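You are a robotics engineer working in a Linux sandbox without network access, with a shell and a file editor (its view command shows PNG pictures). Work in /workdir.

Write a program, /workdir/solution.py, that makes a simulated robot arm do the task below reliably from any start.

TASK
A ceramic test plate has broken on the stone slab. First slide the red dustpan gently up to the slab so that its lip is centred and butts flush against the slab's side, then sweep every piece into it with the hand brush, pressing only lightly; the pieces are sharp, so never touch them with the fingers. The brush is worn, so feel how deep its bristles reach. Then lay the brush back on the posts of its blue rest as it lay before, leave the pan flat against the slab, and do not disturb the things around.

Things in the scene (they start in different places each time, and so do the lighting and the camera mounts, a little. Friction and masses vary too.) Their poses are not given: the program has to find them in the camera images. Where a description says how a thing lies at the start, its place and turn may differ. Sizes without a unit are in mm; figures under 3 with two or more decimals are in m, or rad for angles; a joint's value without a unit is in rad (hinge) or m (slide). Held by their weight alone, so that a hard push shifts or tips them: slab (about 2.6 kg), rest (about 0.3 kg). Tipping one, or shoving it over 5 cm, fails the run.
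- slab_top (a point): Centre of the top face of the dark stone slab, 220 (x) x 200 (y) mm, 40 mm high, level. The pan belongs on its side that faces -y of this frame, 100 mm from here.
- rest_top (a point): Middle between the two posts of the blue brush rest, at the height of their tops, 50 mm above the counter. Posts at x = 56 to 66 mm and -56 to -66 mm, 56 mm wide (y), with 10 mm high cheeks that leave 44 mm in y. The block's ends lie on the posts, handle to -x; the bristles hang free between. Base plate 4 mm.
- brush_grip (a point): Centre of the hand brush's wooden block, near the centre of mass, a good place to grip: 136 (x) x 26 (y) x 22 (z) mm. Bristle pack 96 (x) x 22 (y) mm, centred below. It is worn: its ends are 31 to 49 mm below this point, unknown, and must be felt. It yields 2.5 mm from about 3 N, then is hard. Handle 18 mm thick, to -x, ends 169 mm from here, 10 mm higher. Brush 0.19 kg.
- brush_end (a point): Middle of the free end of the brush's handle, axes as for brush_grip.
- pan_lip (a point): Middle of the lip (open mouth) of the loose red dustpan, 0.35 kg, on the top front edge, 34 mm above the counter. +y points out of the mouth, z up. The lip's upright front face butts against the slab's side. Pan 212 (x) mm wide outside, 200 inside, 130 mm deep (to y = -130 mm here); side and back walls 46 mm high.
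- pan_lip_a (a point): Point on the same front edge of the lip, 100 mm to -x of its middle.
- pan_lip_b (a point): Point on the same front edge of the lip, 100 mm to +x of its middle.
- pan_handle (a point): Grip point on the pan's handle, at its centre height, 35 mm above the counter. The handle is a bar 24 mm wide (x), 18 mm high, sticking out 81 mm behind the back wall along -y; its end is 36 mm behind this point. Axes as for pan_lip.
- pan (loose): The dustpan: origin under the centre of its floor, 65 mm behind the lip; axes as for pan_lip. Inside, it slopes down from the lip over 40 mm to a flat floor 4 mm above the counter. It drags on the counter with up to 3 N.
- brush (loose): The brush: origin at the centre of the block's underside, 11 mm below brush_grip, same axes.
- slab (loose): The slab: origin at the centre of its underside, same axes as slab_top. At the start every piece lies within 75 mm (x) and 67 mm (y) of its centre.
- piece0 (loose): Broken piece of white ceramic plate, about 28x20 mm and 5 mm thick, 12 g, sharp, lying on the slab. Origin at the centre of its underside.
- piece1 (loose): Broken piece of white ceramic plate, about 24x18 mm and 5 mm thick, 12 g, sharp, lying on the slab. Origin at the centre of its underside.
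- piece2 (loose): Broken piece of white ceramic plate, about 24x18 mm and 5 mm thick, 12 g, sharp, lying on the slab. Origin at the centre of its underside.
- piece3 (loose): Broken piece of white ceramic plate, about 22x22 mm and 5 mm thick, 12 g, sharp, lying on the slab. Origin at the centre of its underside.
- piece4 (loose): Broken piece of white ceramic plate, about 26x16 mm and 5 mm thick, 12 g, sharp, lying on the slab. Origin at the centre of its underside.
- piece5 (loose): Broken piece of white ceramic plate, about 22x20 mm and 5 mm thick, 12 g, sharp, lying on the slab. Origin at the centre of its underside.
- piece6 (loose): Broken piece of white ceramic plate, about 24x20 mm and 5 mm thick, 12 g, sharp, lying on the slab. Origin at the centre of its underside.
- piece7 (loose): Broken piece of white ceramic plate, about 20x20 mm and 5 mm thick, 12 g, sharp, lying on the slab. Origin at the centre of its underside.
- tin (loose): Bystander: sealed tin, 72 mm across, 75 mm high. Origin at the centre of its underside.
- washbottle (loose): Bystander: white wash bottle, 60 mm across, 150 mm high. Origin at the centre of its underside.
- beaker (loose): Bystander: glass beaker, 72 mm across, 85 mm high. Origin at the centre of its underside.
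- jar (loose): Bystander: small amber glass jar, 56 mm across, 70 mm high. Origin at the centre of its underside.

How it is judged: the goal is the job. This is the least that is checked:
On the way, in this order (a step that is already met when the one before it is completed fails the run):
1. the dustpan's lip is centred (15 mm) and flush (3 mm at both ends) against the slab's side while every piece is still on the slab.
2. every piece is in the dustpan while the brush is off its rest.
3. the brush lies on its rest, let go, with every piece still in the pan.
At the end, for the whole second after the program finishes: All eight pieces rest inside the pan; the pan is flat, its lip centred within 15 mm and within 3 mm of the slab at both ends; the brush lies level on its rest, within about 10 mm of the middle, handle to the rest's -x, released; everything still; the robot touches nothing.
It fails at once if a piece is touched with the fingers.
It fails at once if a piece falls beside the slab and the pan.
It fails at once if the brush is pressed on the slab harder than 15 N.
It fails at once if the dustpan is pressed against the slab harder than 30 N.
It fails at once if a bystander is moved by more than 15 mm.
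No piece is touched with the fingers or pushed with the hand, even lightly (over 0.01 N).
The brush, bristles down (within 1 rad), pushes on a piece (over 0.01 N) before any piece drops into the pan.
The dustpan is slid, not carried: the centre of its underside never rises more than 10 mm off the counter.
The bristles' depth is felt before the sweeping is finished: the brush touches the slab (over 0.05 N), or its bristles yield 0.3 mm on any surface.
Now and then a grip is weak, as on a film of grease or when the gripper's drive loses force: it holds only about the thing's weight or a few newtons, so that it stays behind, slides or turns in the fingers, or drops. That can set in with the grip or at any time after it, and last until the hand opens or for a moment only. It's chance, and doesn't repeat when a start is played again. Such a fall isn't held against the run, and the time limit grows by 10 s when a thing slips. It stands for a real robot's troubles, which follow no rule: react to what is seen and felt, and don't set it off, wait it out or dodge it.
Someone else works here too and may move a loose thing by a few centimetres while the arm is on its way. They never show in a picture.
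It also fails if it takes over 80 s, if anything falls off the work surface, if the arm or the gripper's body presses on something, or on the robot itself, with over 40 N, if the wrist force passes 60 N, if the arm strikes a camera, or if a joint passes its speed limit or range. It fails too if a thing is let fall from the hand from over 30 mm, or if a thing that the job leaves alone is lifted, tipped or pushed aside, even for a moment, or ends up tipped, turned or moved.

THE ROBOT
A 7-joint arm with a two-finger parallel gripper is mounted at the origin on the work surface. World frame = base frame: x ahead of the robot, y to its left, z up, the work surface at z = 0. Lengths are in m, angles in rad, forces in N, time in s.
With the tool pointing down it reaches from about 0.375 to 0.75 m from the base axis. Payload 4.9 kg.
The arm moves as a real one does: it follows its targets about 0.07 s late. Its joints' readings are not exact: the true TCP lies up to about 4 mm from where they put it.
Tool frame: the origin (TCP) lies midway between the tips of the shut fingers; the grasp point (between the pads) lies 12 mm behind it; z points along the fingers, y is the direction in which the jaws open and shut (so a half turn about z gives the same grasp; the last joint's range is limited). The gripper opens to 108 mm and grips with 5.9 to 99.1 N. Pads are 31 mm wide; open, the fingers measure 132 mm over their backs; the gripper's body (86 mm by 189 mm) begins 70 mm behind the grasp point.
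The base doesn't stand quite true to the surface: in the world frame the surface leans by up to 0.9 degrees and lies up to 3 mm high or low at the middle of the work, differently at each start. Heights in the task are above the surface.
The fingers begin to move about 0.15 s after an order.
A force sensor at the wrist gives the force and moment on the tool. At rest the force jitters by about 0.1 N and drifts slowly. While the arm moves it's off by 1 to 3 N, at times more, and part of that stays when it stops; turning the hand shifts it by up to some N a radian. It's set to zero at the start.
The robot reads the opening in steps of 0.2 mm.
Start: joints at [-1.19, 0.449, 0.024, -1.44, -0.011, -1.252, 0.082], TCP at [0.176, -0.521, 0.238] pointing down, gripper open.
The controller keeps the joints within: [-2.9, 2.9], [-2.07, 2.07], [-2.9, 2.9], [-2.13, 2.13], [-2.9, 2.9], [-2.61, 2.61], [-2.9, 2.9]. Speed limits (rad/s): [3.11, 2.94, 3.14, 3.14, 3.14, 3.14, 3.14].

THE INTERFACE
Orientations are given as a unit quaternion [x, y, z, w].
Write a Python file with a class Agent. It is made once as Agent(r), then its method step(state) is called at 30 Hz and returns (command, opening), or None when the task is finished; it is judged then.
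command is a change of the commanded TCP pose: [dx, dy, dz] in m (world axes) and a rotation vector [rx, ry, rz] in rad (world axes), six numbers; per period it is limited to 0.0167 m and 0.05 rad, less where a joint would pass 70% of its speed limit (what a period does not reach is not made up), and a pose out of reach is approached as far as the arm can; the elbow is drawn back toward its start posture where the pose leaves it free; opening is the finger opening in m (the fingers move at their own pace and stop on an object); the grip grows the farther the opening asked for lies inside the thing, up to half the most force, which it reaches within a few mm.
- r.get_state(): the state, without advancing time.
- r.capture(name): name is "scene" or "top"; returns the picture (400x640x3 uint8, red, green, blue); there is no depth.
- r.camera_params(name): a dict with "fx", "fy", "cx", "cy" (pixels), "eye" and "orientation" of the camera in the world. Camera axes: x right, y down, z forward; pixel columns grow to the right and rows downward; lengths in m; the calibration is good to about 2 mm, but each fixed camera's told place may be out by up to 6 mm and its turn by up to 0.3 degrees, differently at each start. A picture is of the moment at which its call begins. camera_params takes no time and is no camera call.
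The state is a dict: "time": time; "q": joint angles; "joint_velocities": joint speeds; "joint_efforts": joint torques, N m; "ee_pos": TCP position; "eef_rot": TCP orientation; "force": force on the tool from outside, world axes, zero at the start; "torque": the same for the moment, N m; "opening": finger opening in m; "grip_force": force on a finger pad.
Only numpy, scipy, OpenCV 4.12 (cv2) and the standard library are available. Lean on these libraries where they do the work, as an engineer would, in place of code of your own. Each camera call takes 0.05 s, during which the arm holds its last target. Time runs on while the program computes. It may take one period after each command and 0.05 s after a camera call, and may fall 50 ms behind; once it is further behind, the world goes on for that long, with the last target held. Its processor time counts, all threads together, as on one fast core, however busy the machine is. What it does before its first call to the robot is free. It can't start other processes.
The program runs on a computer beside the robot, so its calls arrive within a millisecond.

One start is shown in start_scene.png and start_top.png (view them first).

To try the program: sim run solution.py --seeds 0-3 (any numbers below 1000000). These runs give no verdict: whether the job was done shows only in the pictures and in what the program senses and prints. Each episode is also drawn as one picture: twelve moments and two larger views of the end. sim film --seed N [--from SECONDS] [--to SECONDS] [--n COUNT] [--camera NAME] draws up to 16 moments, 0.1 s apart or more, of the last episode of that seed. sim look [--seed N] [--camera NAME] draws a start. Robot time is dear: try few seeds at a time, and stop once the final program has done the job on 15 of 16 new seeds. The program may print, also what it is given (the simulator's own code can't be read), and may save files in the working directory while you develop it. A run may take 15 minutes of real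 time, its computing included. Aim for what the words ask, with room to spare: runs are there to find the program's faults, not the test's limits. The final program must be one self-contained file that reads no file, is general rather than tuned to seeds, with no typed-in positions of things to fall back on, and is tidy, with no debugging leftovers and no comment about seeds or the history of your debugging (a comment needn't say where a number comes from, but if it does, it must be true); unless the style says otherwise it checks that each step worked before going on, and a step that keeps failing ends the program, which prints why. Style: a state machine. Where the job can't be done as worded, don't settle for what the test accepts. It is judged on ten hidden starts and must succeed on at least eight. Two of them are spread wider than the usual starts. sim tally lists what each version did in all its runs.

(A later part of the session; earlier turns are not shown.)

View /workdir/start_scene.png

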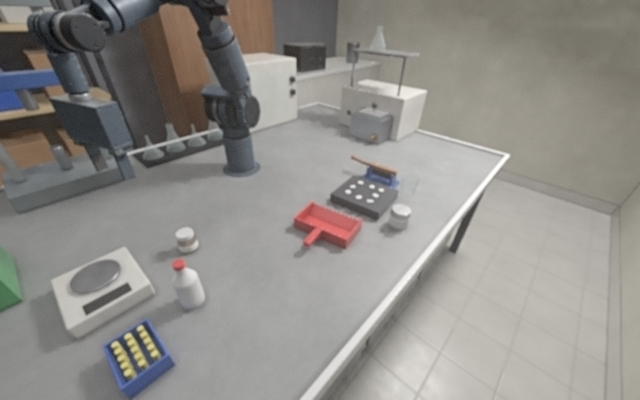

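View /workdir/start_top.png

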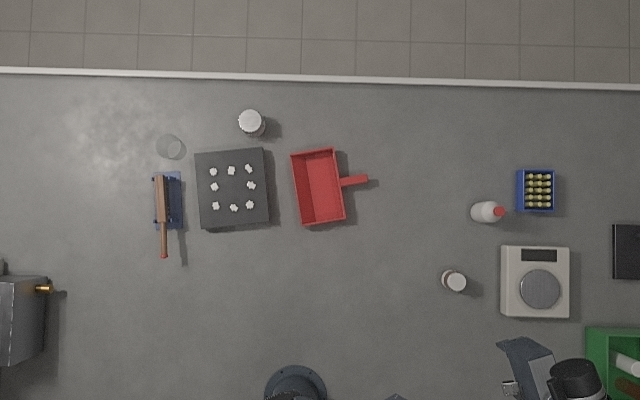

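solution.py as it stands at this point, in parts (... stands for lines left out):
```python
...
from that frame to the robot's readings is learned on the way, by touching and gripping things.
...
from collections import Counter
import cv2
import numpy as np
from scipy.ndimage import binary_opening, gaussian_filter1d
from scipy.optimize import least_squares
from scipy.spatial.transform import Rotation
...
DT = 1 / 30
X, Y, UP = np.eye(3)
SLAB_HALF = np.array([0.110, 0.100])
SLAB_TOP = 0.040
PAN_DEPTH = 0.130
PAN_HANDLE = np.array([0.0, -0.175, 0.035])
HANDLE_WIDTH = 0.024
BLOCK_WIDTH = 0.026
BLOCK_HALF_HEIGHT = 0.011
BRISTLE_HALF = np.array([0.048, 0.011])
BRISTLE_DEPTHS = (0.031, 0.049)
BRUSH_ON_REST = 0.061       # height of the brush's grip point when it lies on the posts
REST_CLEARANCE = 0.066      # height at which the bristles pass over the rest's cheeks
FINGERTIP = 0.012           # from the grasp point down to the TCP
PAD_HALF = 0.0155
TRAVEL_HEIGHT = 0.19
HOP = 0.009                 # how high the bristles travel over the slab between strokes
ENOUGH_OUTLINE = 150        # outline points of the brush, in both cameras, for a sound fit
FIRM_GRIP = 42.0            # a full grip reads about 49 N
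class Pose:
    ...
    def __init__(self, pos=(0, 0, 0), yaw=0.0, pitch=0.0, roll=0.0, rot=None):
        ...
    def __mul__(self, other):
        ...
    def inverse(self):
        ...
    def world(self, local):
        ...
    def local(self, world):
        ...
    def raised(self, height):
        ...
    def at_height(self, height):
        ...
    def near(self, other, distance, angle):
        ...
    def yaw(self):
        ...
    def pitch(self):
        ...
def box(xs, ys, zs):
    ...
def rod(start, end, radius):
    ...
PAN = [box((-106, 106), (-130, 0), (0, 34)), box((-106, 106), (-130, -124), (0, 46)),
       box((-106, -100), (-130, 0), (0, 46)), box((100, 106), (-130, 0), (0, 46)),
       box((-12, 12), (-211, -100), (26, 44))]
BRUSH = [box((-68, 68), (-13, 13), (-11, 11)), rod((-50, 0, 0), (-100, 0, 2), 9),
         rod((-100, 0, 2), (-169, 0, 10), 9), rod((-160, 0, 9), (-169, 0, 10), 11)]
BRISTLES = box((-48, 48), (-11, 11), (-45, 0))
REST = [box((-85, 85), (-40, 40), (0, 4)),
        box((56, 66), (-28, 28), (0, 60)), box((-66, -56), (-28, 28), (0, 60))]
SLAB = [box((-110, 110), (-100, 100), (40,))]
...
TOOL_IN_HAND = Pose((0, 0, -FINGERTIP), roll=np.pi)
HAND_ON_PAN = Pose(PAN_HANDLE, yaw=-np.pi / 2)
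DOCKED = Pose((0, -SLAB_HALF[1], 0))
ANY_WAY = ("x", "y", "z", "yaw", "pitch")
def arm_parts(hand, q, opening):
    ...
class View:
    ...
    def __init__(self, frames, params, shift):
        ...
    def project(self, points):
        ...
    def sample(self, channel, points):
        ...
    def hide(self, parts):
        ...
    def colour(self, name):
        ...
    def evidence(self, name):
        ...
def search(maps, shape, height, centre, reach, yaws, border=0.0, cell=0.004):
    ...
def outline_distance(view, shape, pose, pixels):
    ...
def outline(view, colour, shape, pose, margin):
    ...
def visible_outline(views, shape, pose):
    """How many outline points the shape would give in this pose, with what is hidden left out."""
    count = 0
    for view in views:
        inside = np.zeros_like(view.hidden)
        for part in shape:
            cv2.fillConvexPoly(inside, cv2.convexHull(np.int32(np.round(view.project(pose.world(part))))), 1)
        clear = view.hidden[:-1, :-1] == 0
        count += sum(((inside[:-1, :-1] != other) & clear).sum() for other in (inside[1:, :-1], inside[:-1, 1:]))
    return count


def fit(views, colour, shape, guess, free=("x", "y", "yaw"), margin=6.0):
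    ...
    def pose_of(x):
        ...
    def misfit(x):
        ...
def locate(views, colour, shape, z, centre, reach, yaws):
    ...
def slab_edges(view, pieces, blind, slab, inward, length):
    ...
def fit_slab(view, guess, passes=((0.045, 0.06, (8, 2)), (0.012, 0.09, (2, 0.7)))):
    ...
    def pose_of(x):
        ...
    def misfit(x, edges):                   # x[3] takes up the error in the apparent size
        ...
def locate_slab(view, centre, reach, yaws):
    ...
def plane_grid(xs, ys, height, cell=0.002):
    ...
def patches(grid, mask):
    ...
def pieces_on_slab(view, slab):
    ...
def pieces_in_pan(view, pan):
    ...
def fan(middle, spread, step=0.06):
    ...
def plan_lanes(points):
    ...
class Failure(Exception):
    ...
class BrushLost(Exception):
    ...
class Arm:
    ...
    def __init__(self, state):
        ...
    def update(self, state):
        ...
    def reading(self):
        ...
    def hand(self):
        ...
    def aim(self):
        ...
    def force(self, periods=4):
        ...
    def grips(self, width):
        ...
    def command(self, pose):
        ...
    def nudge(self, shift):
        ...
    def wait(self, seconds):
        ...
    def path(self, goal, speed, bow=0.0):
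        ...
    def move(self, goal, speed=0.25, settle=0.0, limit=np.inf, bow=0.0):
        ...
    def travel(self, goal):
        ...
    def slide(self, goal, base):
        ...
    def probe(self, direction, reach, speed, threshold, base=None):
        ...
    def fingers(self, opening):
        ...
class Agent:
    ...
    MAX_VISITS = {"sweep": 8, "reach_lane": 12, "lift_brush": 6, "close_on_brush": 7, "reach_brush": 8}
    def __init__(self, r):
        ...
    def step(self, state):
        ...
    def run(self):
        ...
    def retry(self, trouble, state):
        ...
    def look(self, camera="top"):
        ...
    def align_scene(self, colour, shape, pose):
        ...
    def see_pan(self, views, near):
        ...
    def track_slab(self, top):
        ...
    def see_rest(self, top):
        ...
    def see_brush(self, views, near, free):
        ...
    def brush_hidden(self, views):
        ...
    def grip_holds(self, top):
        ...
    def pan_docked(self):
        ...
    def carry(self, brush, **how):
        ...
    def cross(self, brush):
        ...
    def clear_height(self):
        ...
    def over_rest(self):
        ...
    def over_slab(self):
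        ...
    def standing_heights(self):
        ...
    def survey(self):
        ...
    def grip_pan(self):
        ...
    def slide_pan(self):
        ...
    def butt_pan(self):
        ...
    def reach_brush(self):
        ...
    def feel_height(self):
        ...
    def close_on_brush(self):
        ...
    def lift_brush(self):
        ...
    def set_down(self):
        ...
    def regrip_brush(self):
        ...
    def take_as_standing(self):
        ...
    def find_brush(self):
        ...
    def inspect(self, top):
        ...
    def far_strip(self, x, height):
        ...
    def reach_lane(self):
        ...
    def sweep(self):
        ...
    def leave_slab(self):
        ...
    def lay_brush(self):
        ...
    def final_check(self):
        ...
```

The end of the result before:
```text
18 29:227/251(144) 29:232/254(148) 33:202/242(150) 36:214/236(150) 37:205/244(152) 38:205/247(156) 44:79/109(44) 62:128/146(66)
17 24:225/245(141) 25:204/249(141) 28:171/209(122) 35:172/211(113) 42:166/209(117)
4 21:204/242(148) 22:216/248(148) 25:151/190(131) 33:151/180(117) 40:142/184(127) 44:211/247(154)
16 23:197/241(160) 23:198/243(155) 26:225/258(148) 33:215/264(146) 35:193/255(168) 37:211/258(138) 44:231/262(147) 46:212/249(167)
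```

```bash
cd /workdir; sed -n '/^# -* arm$/,$p' solution.py; awk 'length>110' solution.py | wc -l; python3 -m pyflakes solution.py
```

```text
# --------------------------------------------------------------------- arm

class Failure(Exception):
    """The job cannot go on."""


class BrushLost(Exception):
    """The brush has left the fingers."""


class Arm:
    """Motions of the hand frame. Each is a generator of one command per period."""

    def __init__(self, state):
        self.state = state
        self.offset = np.zeros(3)           # robot's readings minus camera frame
        self.target = self.reading()
        self.opening = state["opening"]
        self.carrying = False
        self.forces = []

    def update(self, state):
        self.state = state
        self.forces = self.forces[-5:] + [state["force"]]

    def reading(self):
        tool = Pose(self.state["ee_pos"], rot=Rotation.from_quat(self.state["eef_rot"]).as_matrix())
        return tool * TOOL_IN_HAND.inverse()

    def hand(self):
        return Pose(-self.offset) * self.reading()

    def aim(self):
        return Pose(-self.offset) * self.target

    def force(self, periods=4):
        return np.mean(self.forces[-periods:], axis=0)

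    def grips(self, width):
        return abs(self.state["opening"] - width) < 0.003 and self.state["grip_force"] > FIRM_GRIP

    def command(self, pose):
        if self.carrying and self.state["opening"] < 0.015:
            raise BrushLost
        old = self.target * TOOL_IN_HAND
        self.target = Pose(self.offset) * pose
        new = self.target * TOOL_IN_HAND
        return np.r_[new.pos - old.pos, Rotation.from_matrix(new.rot @ old.rot.T).as_rotvec()]

    def nudge(self, shift):
        return self.command(Pose(shift) * self.aim())

    def wait(self, seconds):
        for _ in range(round(seconds / DT)):
            yield self.nudge(np.zeros(3))

    def path(self, goal, speed, bow=0.0):
        """Poses along a move with a smooth start and stop, bowed aside by a vector halfway."""
        start = self.aim()
        shift = goal.pos - start.pos
        turn = Rotation.from_matrix(goal.rot @ start.rot.T).as_rotvec()
        distance, angle = np.linalg.norm(shift), np.linalg.norm(turn)
        duration = max(1.57 * distance / speed, 1.57 * angle, np.sqrt(5 * distance), np.sqrt(angle), DT)
        periods = int(np.ceil(duration / DT))
        for share in (1 - np.cos(np.pi * np.arange(1, periods + 1) / periods)) / 2:
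            yield Pose(start.pos + share * shift + bow * np.sin(np.pi * share),
                       rot=Rotation.from_rotvec(share * turn).as_matrix() @ start.rot)

    def move(self, goal, speed=0.25, settle=0.0, limit=np.inf, bow=0.0):
        """Returns False, after backing off, if the force changes by more than the limit."""
        base, passed = self.force(), []
        for pose in self.path(goal, speed, bow):
            passed.append(self.hand())
            yield self.command(pose)
            if np.linalg.norm(self.force(1) - base) > limit:
                yield self.command(Pose(passed[-3:][0].pos, rot=pose.rot))
                yield from self.wait(0.2)
                return False
        yield from self.wait(settle)
        return True

    def travel(self, goal):
        """Go to a pose; a long way is taken above everything on the counter."""
        if np.linalg.norm((goal.pos - self.aim().pos)[:2]) > 0.07:
            if self.aim().pos[2] < TRAVEL_HEIGHT:
                yield from self.move(self.aim().at_height(TRAVEL_HEIGHT))
            yield from self.move(goal.at_height(TRAVEL_HEIGHT), speed=0.42)
        elif self.aim().pos[2] < goal.pos[2] - 0.005:
            yield from self.move(self.aim().at_height(goal.pos[2]))
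        yield from self.move(goal, settle=0.2)
        if not self.hand().near(goal, 0.004, 0.02):     # the controller dropped part of the move
            self.target = self.reading()
            yield from self.move(goal, speed=0.1, settle=0.2)

    def slide(self, goal, base):
        """Drag a gripped thing, giving way up and down to the counter. False if it is blocked."""
        rise = 0.0
        for pose in self.path(goal.at_height(self.aim().pos[2]), 0.07):
            load = self.force(2) - base
            if np.linalg.norm(load[:2]) > 10:
                return False
            rise += 3e-5 * (load[2] - np.clip(load[2], -1.0, 1.5))
            yield self.command(pose.raised(np.clip(rise, -0.004, 0.004)))
        yield from self.wait(0.2)
        return True

    def probe(self, direction, reach, speed, threshold, base=None):
        """Creep along a direction until something pushes back. Returns whether it did."""
        base = self.force() if base is None else base
        for _ in range(int(reach / (speed * DT))):
            yield self.nudge(direction * speed * DT)
            if (base - self.force(1)) @ direction > threshold:
                yield from self.wait(0.17)
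                if (base - self.force(3)) @ direction > 0.8 * threshold:
                    return True
        return False

    def fingers(self, opening):
        """Order an opening and wait until the fingers have stopped."""
        self.opening = opening
        if abs(self.state["opening"] - opening) < 0.001:
            return
        yield from self.wait(0.3)
        for _ in range(30):
            before = self.state["opening"]
            yield from self.wait(2 * DT)
            if abs(self.state["opening"] - before) < 0.0005:
                break


# ------------------------------------------------------------ state machine

class Agent:
    """Each state is a generator that moves the arm and returns the next state."""

    MAX_VISITS = {"sweep": 8, "reach_lane": 12, "lift_brush": 6, "close_on_brush": 7, "reach_brush": 8}

    def __init__(self, r):
        self.r = r
        self.arm = Arm(r.get_state())
        self.scene_shift = np.zeros(2)      # pixels that bring the scene camera into agreement
        self.pan = self.slab = self.brush = self.rest = None
        self.held = None                    # the brush in the hand frame
        self.height_felt = False
        self.depths = BRISTLE_DEPTHS        # least and most that the bristles may reach down
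        self.lanes = []
        self.lane_y = 0.0
        self.piece_area = 0
        self.strokes = 0
        self.relevel = False
        self.just_seated = False
        self.swept = False
        self.free_force = np.zeros(3)
        self.trouble = "no reason noted"
        self.machine = self.run()

    def step(self, state):
        self.arm.update(state)
        command = next(self.machine, None)
        return None if command is None else (command, self.arm.opening)

    def run(self):
        state, visits = self.survey, Counter()
        try:
            while state is not None:
                name = state.__name__
                visits[name] += 1
                if visits[name] > self.MAX_VISITS.get(name, 5):
                    raise Failure(f"{name} keeps failing: {self.trouble}")
                try:
                    state = yield from state()
                except BrushLost:
                    state = self.retry("the brush fell out of the fingers", self.find_brush)
            print(f"Done after {self.arm.state['time']:.1f} s.")
        except Failure as failure:
            print(f"Stopped at {self.arm.state['time']:.1f} s: {failure}.")

    def retry(self, trouble, state):
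        self.trouble = trouble
        print(f"{self.arm.state['time']:.1f} s: {trouble}; going to {state.__name__}.")
        return state

    # Looking

    def look(self, camera="top"):
        frames = [self.r.capture(camera) for _ in range(2)]
        view = View(frames, self.r.camera_params(camera), self.scene_shift * (camera == "scene"))
        view.hide(arm_parts(self.arm.hand(), self.arm.state["q"], self.arm.state["opening"]))
        return view

    def align_scene(self, colour, shape, pose):
        """Shift the scene camera's picture so that it agrees with a known pose."""
        view = self.look("scene")
        seen, agreeing = fit([view], colour, shape, pose, ("x", "z"))
        if agreeing >= 30:
            self.scene_shift += view.project(seen.pos) - view.project(pose.pos)

    def see_pan(self, views, near):
        pan, agreeing = locate(views, "red", PAN, 0, near.pos, 0.07, fan(near.yaw, 0.42))
        if agreeing >= 120:
            self.pan = pan
        return agreeing >= 120

    def track_slab(self, top):
        """Keep the slab's pose unless it is clearly seen somewhere else."""
        slab, agreeing = fit_slab(top, self.slab)
        if agreeing >= 15 and slab.near(self.slab, 0.007, 0.04):
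            return
        found = locate_slab(top, self.slab.pos, 0.07, fan(self.slab.yaw, 0.3))
        slab, agreeing = max((slab, agreeing), found, key=lambda result: result[1])
        if agreeing >= 22 and not slab.near(self.slab, 0.007, 0.04):
            print(f"{self.arm.state['time']:.1f} s: the slab has been moved.")
            self.slab = slab

    def see_rest(self, top):
        """Find the rest behind the brush; the brush stays masked in this view afterwards."""
        top.hide([self.brush.world(part) for part in BRUSH + [BRISTLES]])
        rest, agreeing = locate([top], "blue", REST, 0, self.rest.pos, 0.06, fan(self.rest.yaw, 0.3))
        if agreeing >= 50:
            self.rest = rest
        return agreeing >= 50

    def see_brush(self, views, near, free):
        """Fit the brush from several starts about a pose, in case it has slid or turned."""
        expected = max(visible_outline(views, BRUSH, near), ENOUGH_OUTLINE)
        best = (near, 0)
        for drop, pitch in ((0, 0), (0.015, 0), (0, -0.25), (0, 0.25), (0, -0.55), (0, 0.55)):
            found = fit(views, "wood", BRUSH, near * Pose(-drop * UP, pitch=pitch), free)
            best = max(best, found, key=lambda result: result[1])
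            if best[1] >= 0.7 * expected:
                break
        if best[1] >= 0.45 * expected:
            self.brush = best[0]
        return best[1] >= 0.45 * expected

    def brush_hidden(self, views):
        return visible_outline(views, BRUSH, self.brush) < ENOUGH_OUTLINE

    def grip_holds(self, top):
        """Check the brush in the hand by feel and, unless the arm hides it, by sight.
        If it has slipped, note how it sits now."""
        hand = self.arm.hand()
        self.brush = hand * self.held
        views = [top, self.look("scene")]
        if not self.brush_hidden(views):
            free = ("x", "z", "pitch") if self.over_rest() else ("x", "y", "z", "pitch")
            if not self.see_brush(views, self.brush, free):
                return False
            held = hand.inverse() * self.brush
            held.pos[1] = 0
            if not held.near(self.held, 0.007, 0.06):
                self.held = held if abs(held.pitch) > 0.1 else Pose(held.pos, held.yaw)
                return False
        return self.arm.grips(BLOCK_WIDTH)

    def pan_docked(self):
        """The pan is seen more exactly than the slab, so once it has been felt to seat, its
        lip marks the slab's side, and from then on it may hardly stir."""
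        ends = (self.slab * DOCKED).local(self.pan.world([[-0.1, 0, 0], [0.1, 0, 0]]))
        off_centre, gap = ends[:, 0].mean(), -ends[:, 1].min()
        docked = abs(off_centre) < 0.009 and gap < (0.0055 if self.just_seated else 0.0016)
        if docked and self.just_seated:
            self.slab = self.pan * Pose((-off_centre, SLAB_HALF[1], 0))
        self.just_seated = False
        return docked

    def carry(self, brush, **how):
        """Move the hand so that the brush in it comes to a pose."""
        return self.arm.move(brush * self.held.inverse(), **how)

    def cross(self, brush):
        """Carry the brush between the rest and the slab. The way bows toward the robot, because
        the bristles pass lower than the tops of the things that stand beyond."""
        way = np.linalg.norm((brush.pos - self.brush.pos)[:2])
        return self.carry(brush, bow=-min(0.2 * way, 0.05) * X)

    def clear_height(self):
        """Height of the grip point at which the bristles clear the rest and the slab."""
        return REST_CLEARANCE + self.depths[1]

    def over_rest(self):
        return np.linalg.norm(self.rest.local(self.brush.pos)[:2]) < 0.03

    def over_slab(self):
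        return np.all(np.abs(self.slab.local(self.brush.pos)[:2]) < SLAB_HALF + 0.005)

    def standing_heights(self):
        """Least and most that the grip point can be high when the brush stands where it is."""
        if self.over_rest():
            return BRUSH_ON_REST, BRUSH_ON_REST
        floor = SLAB_TOP if self.over_slab() else 0.0
        return floor + self.depths[0], floor + self.depths[1]

    # The pan

    def survey(self):
        yield from self.arm.wait(DT)
        top = self.look()
        in_reach = ((0.55, 0.0), (0.25, 0.6), fan(0, 1.2))
        self.pan, pan_points = locate([top], "red", PAN, 0, *in_reach)
        self.brush, brush_points = locate([top], "wood", BRUSH, BRUSH_ON_REST, *in_reach)
        self.slab, slab_points = locate_slab(top, self.pan.world(0.17 * Y), 0.16, fan(self.pan.yaw, 0.72))
        if pan_points < 150 or brush_points < 90 or slab_points < 20:
            return self.retry("the pan, the brush or the slab was not found", self.survey)
        self.rest = self.brush.at_height(0)
        self.piece_area = len(pieces_on_slab(top, self.slab))
        self.align_scene("red", PAN, self.pan)
        return self.grip_pan

    def grip_pan(self):
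        arm = self.arm
        arm.opening = 0.075
        grip = self.pan * HAND_ON_PAN
        yield from arm.travel(grip.raised(0.045))
        top = self.look()
        if not self.see_pan([top, self.look("scene")], self.pan):
            yield from arm.travel(Pose(grip.pos + 0.3 * Y, rot=grip.rot).at_height(TRAVEL_HEIGHT))
            self.see_pan([self.look()], self.pan)
            return self.retry("the pan could not be seen from above its handle", self.grip_pan)
        if not grip.near(self.pan * HAND_ON_PAN, 0.006, 0.05):
            return self.retry("the pan has been moved", self.grip_pan)
        self.track_slab(top)
        if not (yield from arm.move(grip, speed=0.06, settle=0.15, limit=6)):
            return self.retry("the fingers met something beside the pan's handle", self.grip_pan)
        self.free_force = arm.force()
        yield from arm.fingers(0.01)
        if not arm.grips(HANDLE_WIDTH):
            yield from arm.fingers(0.075)
            return self.retry("no firm grip on the pan's handle", self.grip_pan)
        return self.slide_pan

    def slide_pan(self):
        """Bring the pan square to the slab and a little short of it, correcting by sight."""
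        arm = self.arm
        expected = self.pan
        for attempt in range(4):
            top = self.look()
            if not self.see_pan([top, self.look("scene")], expected):
                break
            self.track_slab(top)
            if attempt == 0:                # the jaws have just centred the handle
< truncated lines 342-346 >
...f.slab * DOCKED * Pose(-0.009 * Y)
            if self.pan.near(expected, 0.007, 0.02) and abs(expected.local(self.pan.pos)[0]) < 0.003:
                return self.butt_pan
            gap = -SLAB_HALF[1] - self.slab.local(self.pan.world(PAN[0]))[:, 1].max()
            if gap < 0.004:
                yield from arm.slide(Pose((gap - 0.008) * self.slab.rot[:, 1]) * arm.aim(), self.free_force)
            if not (yield from arm.slide(expected * grip, self.free_force)):
                break
        yield from arm.fingers(0.075)
        return self.retry("the pan did not follow the hand", self.grip_pan)

    def butt_pan(self):
        """Slide the lip up to the slab, let go, and nudge the back wall so that it seats flush."""
        arm = self.arm
        forward = self.slab.rot[:, 1]
        gap = -SLAB_HALF[1] - self.slab.local(self.pan.pos)[1]
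        yield from arm.probe(forward, gap + 0.002, 0.008, 4.5, self.free_force)
        yield from arm.fingers(0.044)
        to_wall = -SLAB_HALF[1] - PAN_DEPTH - PAD_HALF - self.slab.local(arm.hand().pos)[1]
        base = arm.force()
        yield from arm.move(Pose(max(to_wall - 0.016, 0) * forward) * arm.aim(), speed=0.04, limit=5)
        seated = yield from arm.probe(forward, 0.04, 0.009, 4.2, base)
        if seated:
            wall = -SLAB_HALF[1] - PAN_DEPTH - PAD_HALF
            arm.offset += forward * np.clip(self.slab.local(arm.hand().pos)[1] - wall, -0.015, 0.015)
        yield from arm.move(Pose(-0.012 * forward) * arm.aim())
        self.pan = self.slab * DOCKED
        if not seated:
            return self.retry("the pan did not come up against the slab", self.grip_pan)
        self.just_seated = True
        return self.final_check if self.swept else self.reach_brush

    # Taking the brush

    def reach_brush(self):
        """Hover over the brush on its rest, from where the pan and the slab are in full view."""
        arm = self.arm
        yield from arm.travel(self.brush.raised(BLOCK_HALF_HEIGHT + FINGERTIP + 0.016))
        yield from arm.fingers(0.06 if self.height_felt else 0.0)
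        top = self.look()
        brush, agreeing = locate([top], "wood", BRUSH, BRUSH_ON_REST, self.brush.pos, 0.07,
                                 fan(self.brush.yaw, 0.42))
        if agreeing < 70:
            return self.retry("the brush could not be seen under the hand", self.reach_brush)
        moved, self.brush = not brush.near(self.brush, 0.005, 0.06), brush
        if moved:
            self.rest = brush.at_height(0)
            return self.retry("the brush has been moved", self.reach_brush)
        self.track_slab(top)
        if not self.see_pan([top], self.pan):
            return self.retry("the pan could not be seen", self.reach_brush)
        if not self.pan_docked():
            return self.retry("the pan is not flush with the slab", self.grip_pan)
        return self.close_on_brush if self.height_felt else self.feel_height

    def feel_height(self):
        """Touch the brush's back with the shut fingers, to learn how high the counter lies here."""
        arm = self.arm
        if not (yield from arm.probe(-UP, 0.032, 0.008, 2.5)):
            return self.retry("the fingertips did not find the brush's back", self.reach_brush)
        arm.offset[2] += arm.hand().pos[2] - (BRUSH_ON_REST + BLOCK_HALF_HEIGHT + FINGERTIP)
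        self.height_felt = True
        arm.opening = 0.06
        return self.reach_brush

    def close_on_brush(self):
        arm = self.arm
        if not (yield from arm.move(self.brush, speed=0.06, settle=0.1, limit=6)):
            return self.retry("the fingers met something beside the brush", self.find_brush)
        yield from arm.fingers(0.01)
        if not arm.grips(BLOCK_WIDTH):
            yield from arm.fingers(0.04)
            return self.retry("no firm grip on the brush", self.regrip_brush)
        hand = arm.hand()
        self.brush = Pose(hand.world(hand.local(self.brush.pos) * (1, 0, 1)), rot=hand.rot)
        brush, agreeing = fit([self.look()], "wood", BRUSH, self.brush)
        if agreeing >= 80:
            self.brush = brush
        if self.held is None and self.over_rest():      # its height is known and the jaws have centred it
            arm.offset += self.brush.rot[:, 1] * self.brush.local(hand.pos)[1]
            self.align_scene("wood", BRUSH, self.brush)
        self.held = arm.hand().inverse() * self.brush
        self.held.pos[1] = 0
        arm.carrying = True
        return self.lift_brush

    def lift_brush(self):
        """Lift a little and see that the brush comes along before it is carried anywhere."""
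        yield from self.arm.move(self.arm.aim().raised(0.012), settle=0.25)
        top = self.look()
        if not self.grip_holds(top):
            return self.retry("the brush slipped as it was lifted", self.set_down)
        if self.over_rest():
            self.see_rest(top)
            return self.inspect(top)
        return self.reach_lane if self.lanes else self.leave_slab

    def set_down(self):
        """Stand the slipping brush on what is under it and let go."""
        arm = self.arm
        self.brush = arm.aim() * self.held
        low, high = self.standing_heights()
        if self.over_rest():
            place = self.rest
        elif self.over_slab():
            place = self.slab * Pose(np.clip(self.slab.local(self.brush.pos), -0.088, 0.088))
        else:
            place = Pose(self.brush.pos, self.brush.yaw)
        yield from self.carry(place.at_height(self.brush.pos[2]), speed=0.1)
        height = min(self.brush.pos[2], high + 0.005)
        free = yield from self.carry(place.at_height(height), speed=0.05, settle=0.15, limit=5)
        if free and height > low + 0.002:
            yield from arm.probe(-UP, height - low, 0.009, 1.5)
        self.brush = arm.hand() * self.held
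        arm.carrying = False
        yield from arm.fingers(0.04)
        return self.regrip_brush

    def regrip_brush(self):
        """See how the brush stands between the open fingers."""
        yield from self.arm.wait(0.1)
        self.brush = Pose(self.brush.pos, self.brush.yaw)
        views = [self.look(), self.look("scene")]
        there = self.brush_hidden(views) or self.see_brush(views, self.brush, ANY_WAY)
        if not (there and self.take_as_standing() and abs(self.arm.hand().local(self.brush.pos)[1]) < 0.007):
            return self.retry("the brush is not standing between the fingers", self.find_brush)
        return self.close_on_brush

    def take_as_standing(self):
        """If the brush was seen level and at a height where it can stand, snap its pose to that."""
        height = np.clip(self.brush.pos[2], *self.standing_heights())
        if abs(self.brush.pitch) > 0.1 or abs(height - self.brush.pos[2]) > 0.009:
            return False
        self.brush = Pose(self.brush.pos, self.brush.yaw).at_height(height)
        return True

    def find_brush(self):
        """Stand clear, look for the brush with both cameras and come down over it."""
        arm = self.arm
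        arm.carrying = False
        yield from arm.move(arm.aim().at_height(TRAVEL_HEIGHT))
        arm.opening = 0.06
        yield from arm.travel((self.rest * Pose(0.05 * Y)).at_height(TRAVEL_HEIGHT))
        views = [self.look(), self.look("scene")]
        maps = [(view, view.evidence("wood")) for view in views]
        (_, place, yaw), height = max(
            (search(maps, BRUSH, height, self.brush.pos, 0.16, fan(self.brush.yaw, 1.0, 0.1)), height)
            for height in (0.015, 0.04, 0.06, 0.08))
        if not self.see_brush(views, Pose((*place, height), yaw), ANY_WAY):
            return self.retry("the brush is nowhere to be seen", self.find_brush)
        if not self.take_as_standing() and self.brush.pos[2] < self.standing_heights()[0] - 0.005:
            raise Failure("the brush has fallen on its side, where the jaws cannot take it bristles down")
        yield from arm.travel(self.brush.raised(0.04))
        return self.close_on_brush

    # Sweeping

    def inspect(self, top):
        """With the brush above its rest and the slab in full view, decide what is left to do."""
        self.track_slab(top)
        if not self.see_pan([top], self.pan):
            return self.retry("the pan could not be seen", self.leave_slab)
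        points = pieces_on_slab(top, self.slab)
        self.swept = len(points) == 0
        if self.swept:
            return self.lay_brush
        if not self.pan_docked():
            return self.retry("the pan is no longer flush with the slab", self.lay_brush)
        self.lanes = plan_lanes(points)
        self.relevel = self.strokes >= 3
        self.lane_y = np.clip(points[:, 1].max() + BRISTLE_HALF[1] + 0.011, 0.088, 0.102)
        return self.reach_lane

    def far_strip(self, x, height):
        """A pose of the brush over the bare strip of the slab behind the pieces."""
        return self.slab * Pose((x, self.lane_y, height))

    def reach_lane(self):
        """Bring the brush behind the pieces, and check it and the pan before the stroke."""
        self.brush = self.arm.aim() * self.held
        if not self.over_slab():
            yield from self.carry(self.brush.at_height(self.clear_height()))
            if not self.arm.grips(BLOCK_WIDTH):
                return self.retry("the grip has gone weak", self.set_down)
            yield from self.cross(self.far_strip(min(self.lanes[0], 0), self.clear_height()))
        yield from self.carry(self.far_strip(self.lanes[0], SLAB_TOP + self.depths[1] + HOP), settle=0.2)
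        top = self.look()
        if not self.grip_holds(top):
            return self.retry("the brush has slipped in the fingers", self.set_down)
        if self.relevel:
            self.relevel = False
            return self.retry("pieces were missed, so the brush may sit tilted", self.set_down)
        if self.see_pan([top], self.pan) and not self.pan_docked():
            self.lanes = []
            return self.retry("the pan has shifted", self.leave_slab)
        return self.sweep

    def sweep(self):
        """Feel for the slab with the bristles, stroke to the pan, and return over the swept lane."""
        arm = self.arm
        yield from arm.wait(0.1)
        base = arm.force()
        reach = self.depths[1] - self.depths[0] + HOP + 0.006
        if not (yield from arm.probe(-UP, reach, 0.012, 2.0, base)):
            return self.retry("the bristles did not find the slab", self.set_down)
        depth = (arm.hand() * self.held).pos[2] - SLAB_TOP + 0.0007     # they have yielded a little
        self.depths = (depth, depth)
        height = (arm.aim() * self.held).pos[2]
        end_x = np.clip(0.75 * self.lanes[0], -0.032, 0.032)    # lanes close in, clear of the pan's walls
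        end = self.slab * Pose((end_x, 0.001 - SLAB_HALF[1], height))
        rise = 0.0
        for pose in arm.path(end * self.held.inverse(), 0.09):
            load = arm.force(3) - base
            if np.linalg.norm(load[:2]) > 8:
                print("The brush is blocked; ending this stroke early.")
                break
            y = self.slab.local(pose.pos)[1]
            if load[2] > 5.5:
                rise += 0.0002
            elif load[2] < 1.8 and y > 0.015 - SLAB_HALF[1]:
                rise = max(rise - 0.00007, -0.001 - 0.02 * (self.lane_y - y))
            yield arm.command(pose.raised(rise))
        yield from arm.wait(0.15)
        yield from arm.move(Pose(0.015 * self.slab.rot[:, 1] + HOP * UP) * arm.aim())
        lane = self.lanes.pop(0)
        self.strokes += 1
        yield from self.carry(self.far_strip(lane, SLAB_TOP + depth + HOP), speed=0.25)
        return self.reach_lane if self.lanes else self.leave_slab

    def leave_slab(self):
        """Check the grip while the slab is still under the brush, then go above the rest."""
        self.brush = self.arm.aim() * self.held
        if self.over_slab():
            x = min(self.slab.local(self.brush.pos)[0], 0)
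            yield from self.carry(self.far_strip(x, self.brush.pos[2] + 0.003), settle=0.2)
            if not self.grip_holds(self.look()):
                return self.retry("the brush has slipped in the fingers", self.set_down)
        yield from self.carry((self.arm.aim() * self.held).at_height(self.clear_height()))
        if not self.arm.grips(BLOCK_WIDTH):
            return self.retry("the grip has gone weak", self.set_down)
        for aside in (0.0, 0.05, -0.05):
            yield from self.cross(self.rest * Pose((0, aside, self.clear_height())))
            yield from self.arm.wait(0.2)
            top = self.look()
            holds = self.grip_holds(top)
            if self.see_rest(top):
                following = self.inspect(top)
                if not holds and following == self.reach_lane:
                    return self.retry("the brush has slipped in the fingers", self.lay_brush)
                return following
        return self.retry("the rest could not be seen", self.leave_slab)

    # Putting the brush back

    def lay_brush(self):
        arm = self.arm
        place = self.rest.at_height(BRUSH_ON_REST)
        height = (arm.aim() * self.held).pos[2]
        yield from self.carry(place.at_height(height))
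        if not (yield from self.carry(place.raised(0.005), speed=0.07, settle=0.15, limit=7)):
            yield from self.carry(place.at_height(self.clear_height()))
            return self.retry("the brush met something on the way down", self.leave_slab)
        yield from arm.probe(-UP, 0.012, 0.008, 2.0)
        self.brush = place
        arm.carrying = False
        yield from arm.fingers(0.06)
        return self.final_check

    def final_check(self):
        arm = self.arm
        yield from arm.travel(self.brush.raised(0.07))
        top = self.look()
        place = self.rest.at_height(BRUSH_ON_REST)
        if not self.see_brush([top, self.look("scene")], place, ANY_WAY):
            return self.retry("the brush is not on its rest", self.find_brush)
        self.track_slab(top)
        if not (self.see_pan([top], self.pan) and self.see_rest(top)):
            return self.retry("the pan or the rest could not be seen", self.final_check)
        lying = self.rest.at_height(BRUSH_ON_REST).inverse() * self.brush
        if np.abs(lying.pos).max() > 0.007 or abs(lying.pitch) > 0.05 or abs(lying.yaw) > 0.12:
            return self.retry("the brush does not lie right on its rest", self.find_brush)
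        self.brush = Pose(self.brush.pos, self.brush.yaw).at_height(BRUSH_ON_REST)
        if not self.pan_docked():
            return self.retry("the pan is not flush with the slab", self.grip_pan)
        if len(pieces_on_slab(top, self.slab)):
            self.swept = False
            return self.retry("pieces are left on the slab", self.reach_brush)
        if len(pieces_in_pan(top, self.pan)) < 0.6 * self.piece_area:
            raise Failure("the slab is bare, but too little ceramic shows in the pan")
        return None
1
```

```bash
cd /workdir; python3 - <<'E'
s=open('solution.py').read()
def rep(a,b):
    global s
    assert s.count(a)==1,(s.count(a),a)
    s=s.replace(a,b)
rep("BRISTLE_DEPTHS = (0.031, 0.049)\n","BRISTLE_DEPTHS = (0.027, 0.053)     # 31 to 49 mm, widened for the lean of the counter\n")
rep('''        self.lanes = []
        self.lane_y = 0.0
        self.piece_area = 0
        self.strokes = 0
        self.relevel = False
''','''        self.lanes = []                     # x on the slab of the strokes still to make
        self.lane_y = 0.0                   # y on the slab at which they begin
        self.piece_area = 0                 # grid points that the pieces covered at the start
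        self.strokes = 0
        self.relevel = False                # take a fresh grip before the next stroke
''')
rep("        self.free_force = np.zeros(3)\n","        self.free_force = np.zeros(3)       # the sensor's reading just before the pan is gripped\n")
rep('''        count += sum(((inside[:-1, :-1] != other) & clear).sum() for other in (inside[1:, :-1], inside[:-1, 1:]))
''','''        for neighbour in (inside[1:, :-1], inside[:-1, 1:]):
            count += ((inside[:-1, :-1] != neighbour) & clear).sum()
''')
open('solution.py','w').write(s)
E
awk 'length>110' solution.py; sim run solution.py --seeds 200-207
```

```text
seed 200: ran (58.73 s, 2.62 s of it while the program computed)
  peaks (forces smoothed over 0.04 s; joint_speed as a share of its limit): {'wrist_N': 6.73, 'joint_speed': 0.42}
  printed:
    Done after 56.9 s.
seed 201: ran (54.23 s, 2.97 s of it while the program computed)
  peaks (forces smoothed over 0.04 s; joint_speed as a share of its limit): {'wrist_N': 7.18, 'joint_speed': 0.3}
  printed:
    24.1 s: the grip has gone weak; going to set_down.
    24.2 s: the brush fell out of the fingers; going to find_brush.
    Done after 52.5 s.
seed 202: ran (48.72 s, 2.32 s of it while the program computed)
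  peaks (forces smoothed over 0.04 s; joint_speed as a share of its limit): {'wrist_N': 8.87, 'joint_speed': 0.26}
  printed:
    Done after 47.0 s.
seed 203: ran (46.99 s, 2.36 s of it while the program computed)
  peaks (forces smoothed over 0.04 s; joint_speed as a share of its limit): {'wrist_N': 8.27, 'joint_speed': 0.39}
  printed:
    Done after 45.3 s.
seed 204: ran (47.49 s, 2.29 s of it while the program computed)
  peaks (forces smoothed over 0.04 s; joint_speed as a share of its limit): {'wrist_N': 10.62, 'joint_speed': 0.43}
  printed:
    Done after 45.8 s.
seed 205: ran (48.38 s, 2.22 s of it while the program computed)
  peaks (forces smoothed over 0.04 s; joint_speed as a share of its limit): {'wrist_N': 5.55, 'joint_speed': 0.43}
  printed:
    Done after 46.7 s.
seed 206: ran (60.94 s, 3.08 s of it while the program computed)
  peaks (forces smoothed over 0.04 s; joint_speed as a share of its limit): {'wrist_N': 6.95, 'joint_speed': 0.31}
  printed:
    42.5 s: the brush has slipped in the fingers; going to set_down.
    49.8 s: the brush met something on the way down; going to leave_slab.
    52.1 s: the brush met something on the way down; going to leave_slab.
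    54.5 s: the brush met something on the way down; going to leave_slab.
    Done after 59.3 s.
seed 207: ran (48.77 s, 2.17 s of it while the program computed)
  peaks (forces smoothed over 0.04 s; joint_speed as a share of its limit): {'wrist_N': 7.39, 'joint_speed': 0.35}
  printed:
    Done after 47.0 s.
seed 200 drawn, picture: /workdir/pics/film_64_200.png
seed 201 drawn, picture: /workdir/pics/film_64_201.png
seed 202 drawn, picture: /workdir/pics/film_64_202.png
seed 203 drawn, picture: /workdir/pics/film_64_203.png
seed 204 drawn, picture: /workdir/pics/film_64_204.png
seed 205 drawn, picture: /workdir/pics/film_64_205.png
seed 206 drawn, picture: /workdir/pics/film_64_206.png
seed 207 drawn, picture: /workdir/pics/film_64_207.png
8 run
```

View /workdir/pics/film_64_206.png

View /workdir/pics/film_64_200.png

```bash
cd /workdir; sim film --seed 206 --from 41.5 --to 58.5 --n 16; sim film --seed 206 --from 41.5 --to 58.5 --n 12 --camera top; sim tally | tail -2
```

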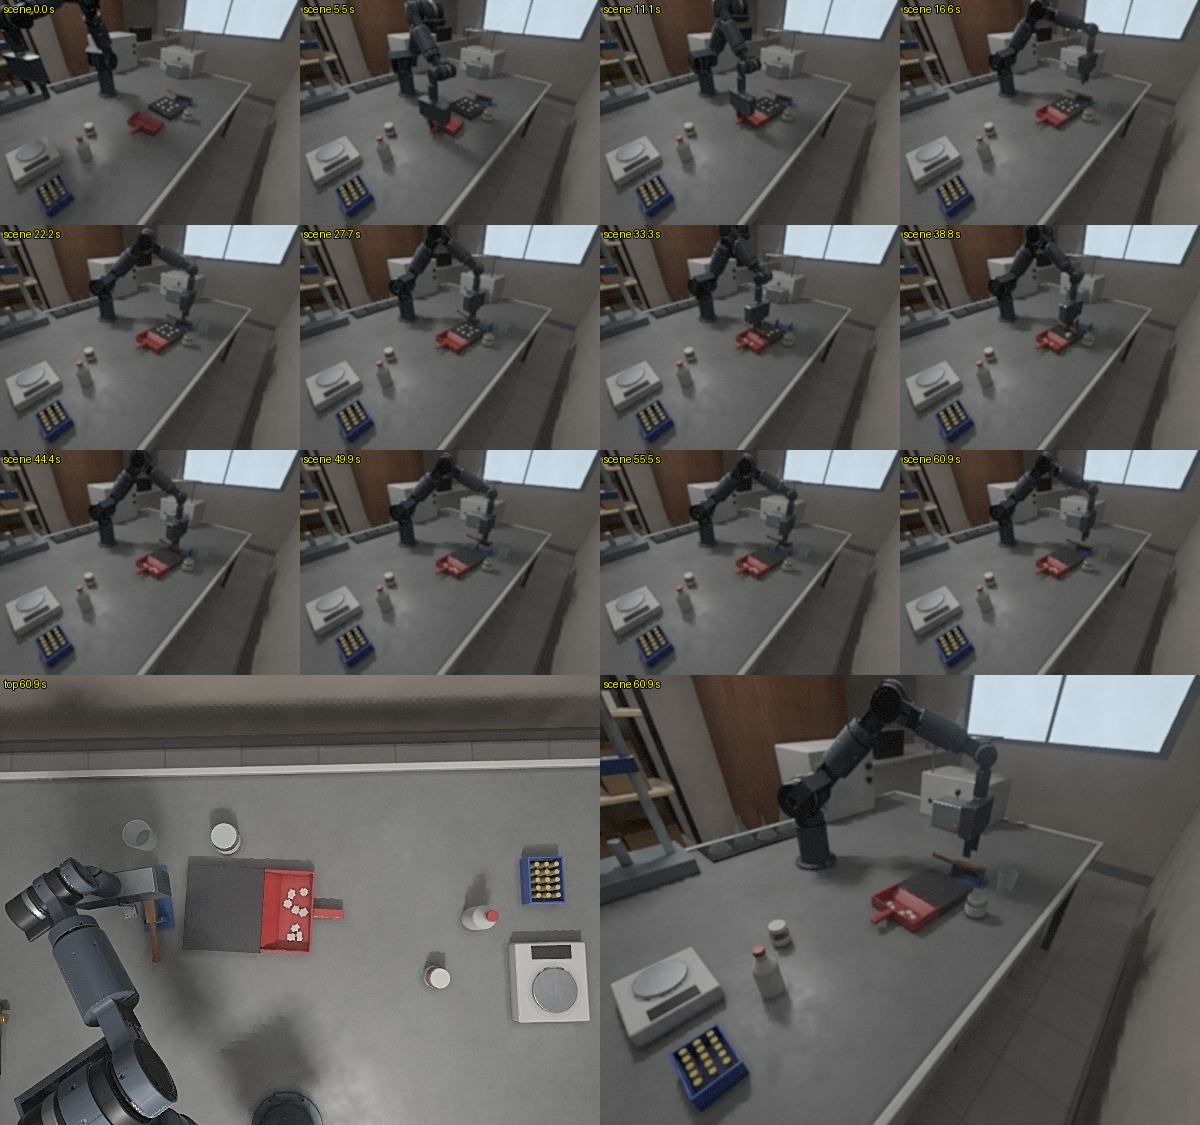

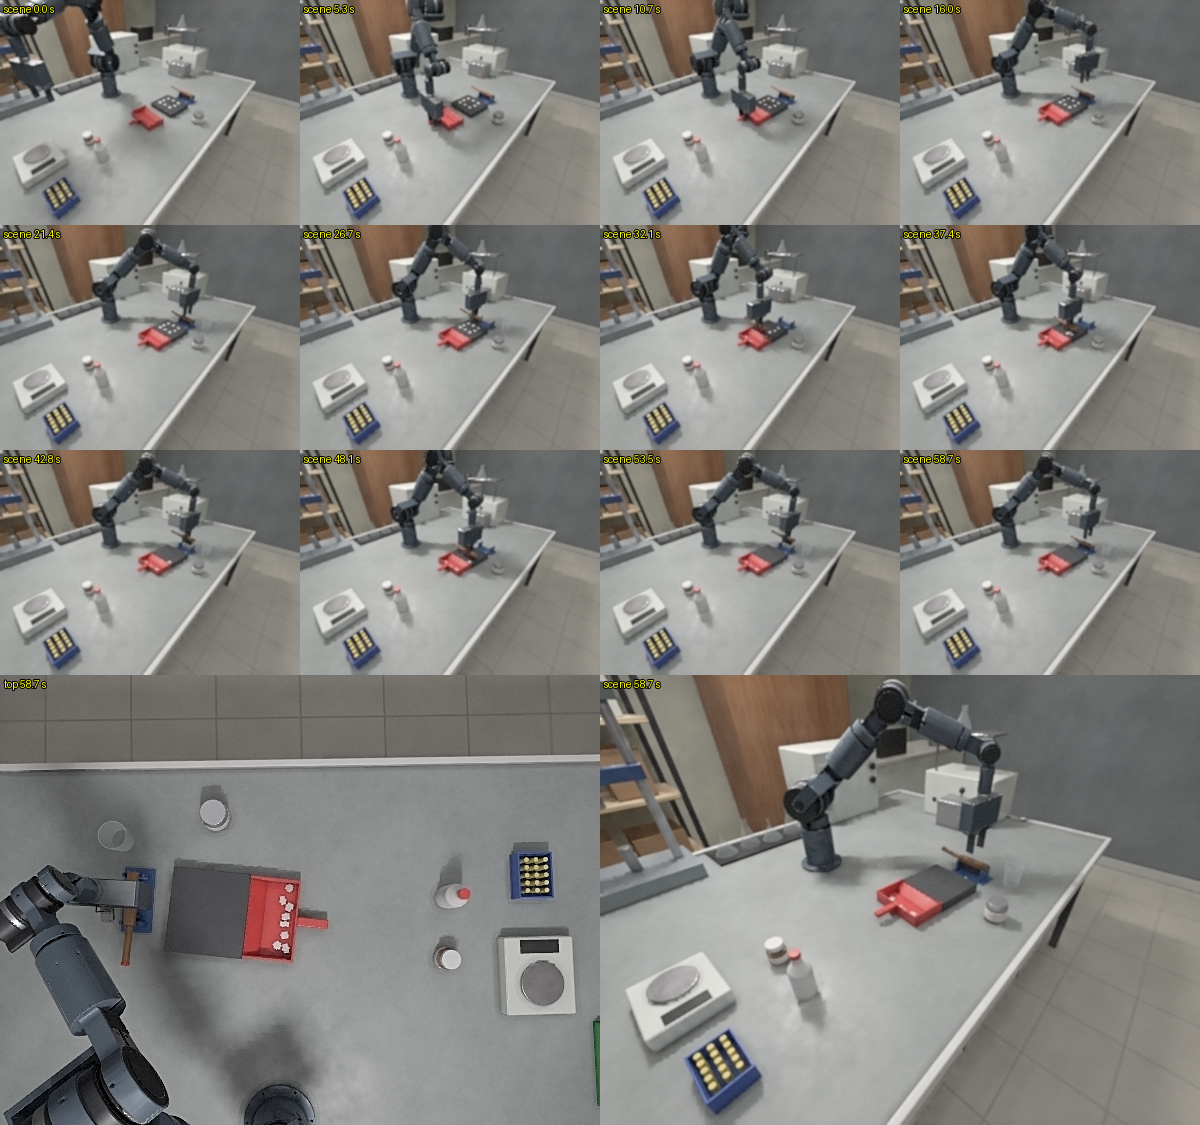

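```text
picture: /workdir/pics/part_2_206.png
picture: /workdir/pics/part_3_206.png
version 12, dev/fD.py: 1 runs, on seeds 104; peak wrist force 10 N, highest fall 76 mm, largest shift of a thing to be left alone 0 mm
version 13, solution.py as it stands: 8 runs, on seeds 200-207; peak wrist force 11 N, highest fall 15 mm, largest shift of a thing to be left alone 0 mm
```

View /workdir/pics/part_3_206.png

```bash
cd /workdir; sim tally | tail -8; cat solution.py dev/logwrap.py > dev/try.py; sim run dev/try.py --seeds 206
```

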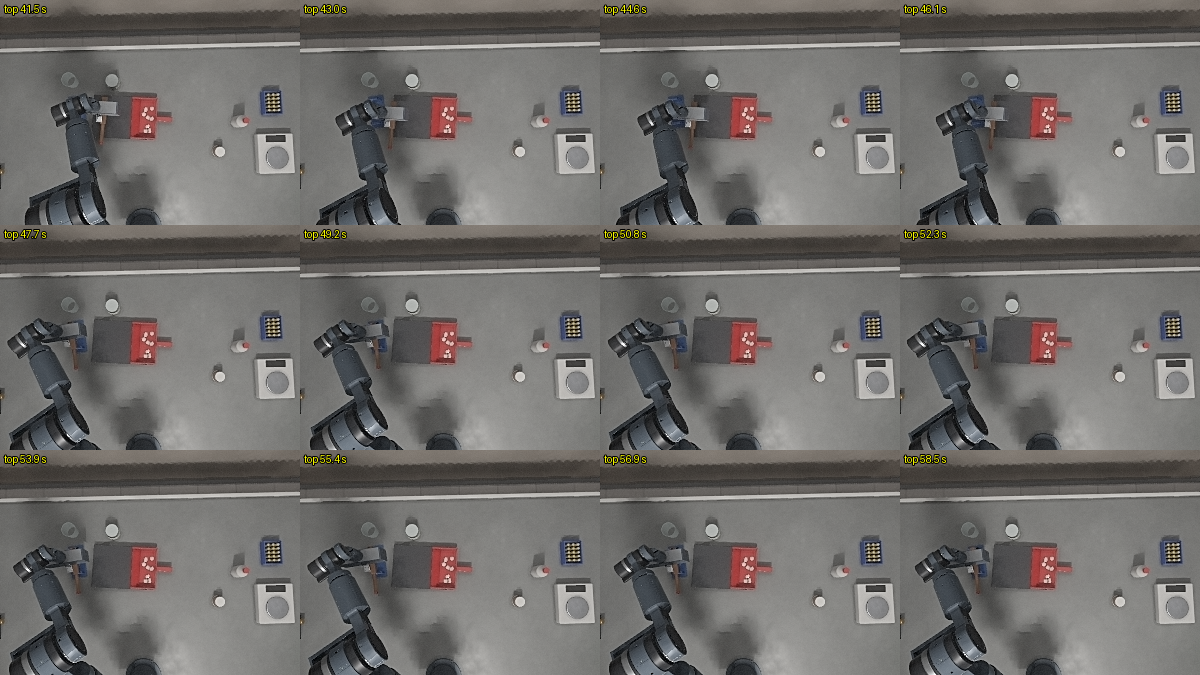

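```text
version 6, dev/try.py: 8 runs, on seeds 5-12; peak wrist force 15 N, highest fall 6 mm, largest shift of a thing to be left alone 0 mm
version 7, dev/fA.py: 1 runs, on seeds 13; peak wrist force 7 N, highest fall 6 mm, largest shift of a thing to be left alone 0 mm
version 8, dev/fB.py: 1 runs, on seeds 14; peak wrist force 10 N, highest fall 25 mm, largest shift of a thing to be left alone 0 mm
version 9, dev/fC.py: 1 runs, on seeds 11; peak wrist force 9 N, highest fall 48 mm, largest shift of a thing to be left alone 0 mm
version 10, dev/fB.py: 1 runs, on seeds 14; peak wrist force 8 N, highest fall 26 mm, largest shift of a thing to be left alone 0 mm
version 11, dev/fC.py: 1 runs, on seeds 107; peak wrist force 6 N, highest fall 45 mm, largest shift of a thing to be left alone 0 mm
version 12, dev/fD.py: 1 runs, on seeds 104; peak wrist force 10 N, highest fall 76 mm, largest shift of a thing to be left alone 0 mm
version 13, solution.py as it stands: 8 runs, on seeds 200-207; peak wrist force 11 N, highest fall 15 mm, largest shift of a thing to be left alone 0 mm
seed 206: ran (49.54 s, 1.77 s of it while the program computed)
  peaks (forces smoothed over 0.04 s; joint_speed as a share of its limit): {'wrist_N': 7.53, 'joint_speed': 0.31}
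  printed:
    log r_19
      0.0 survey r1:307 w1:217 s:30 r1:235  pan[563.1 -34.9 111.2] slab[565.6 149.6 -68.6] br[601.8 335.1 155.2]
      5.7 grip_pan r2:279 s:31  
      8.1 slide_pan r2:239 s:32 r2:254 s:34  
      13.0 butt_pan   off[-3.7 -1.7  0. ]
      18.4 reach_brush w1:110 s:24 r1:304 dock[-1.1  2.  -0.3] 
      21.3 feel_height   
      22.3 reach_brush w1:110 s:26 r1:297 dock[-1.  -0.1 -0.3] 
      24.3 close_on_brush w1:115 w1:112  off[-3.3 -4.  -3.2] held[ 0.1  0.  -0.3  7.4  0. ]
      25.0 lift_brush v260 v260 w2:222 b1:56 s:26 r1:300 held[-0.5 -0.  -1.3 -0.  17.3] dock[-1.  -0.1 -0.3] lanes[-28.  28.]
      27.2 reach_lane v249 v249 w2:213 r1:293 held[-1.3 -1.2  0.7 -0.  23. ] dock[-1.  -0.  -0.4] 
      35.0 sweep   depth 33.7
      35.8 reach_lane v247 v247 w2:209 r1:300 held[ 1.  -1.5  1.2  0.   9.5] dock[-1.  -0.1 -0.2] 
      42.0 sweep   depth 34.5
      44.0 leave_slab v245 v245 w2:225 v259 v259 w2:222 b1:76 s:25 r1:299 held[-0.8 -1.2 -1.3  0.  18.7] held[-0.7  0.  -0.3 -0.   9.6] 
      47.0 lay_brush   
      47.9 final_check v294 w2:268 s:26 r1:302 b1:83 dock[-1.1 -0.1  0.1] lying[-0.   1.   0.  11.3 -0. ]
    Done after 47.9 s.
seed 206 drawn, picture: /workdir/pics/film_65_206.png
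1 run
```

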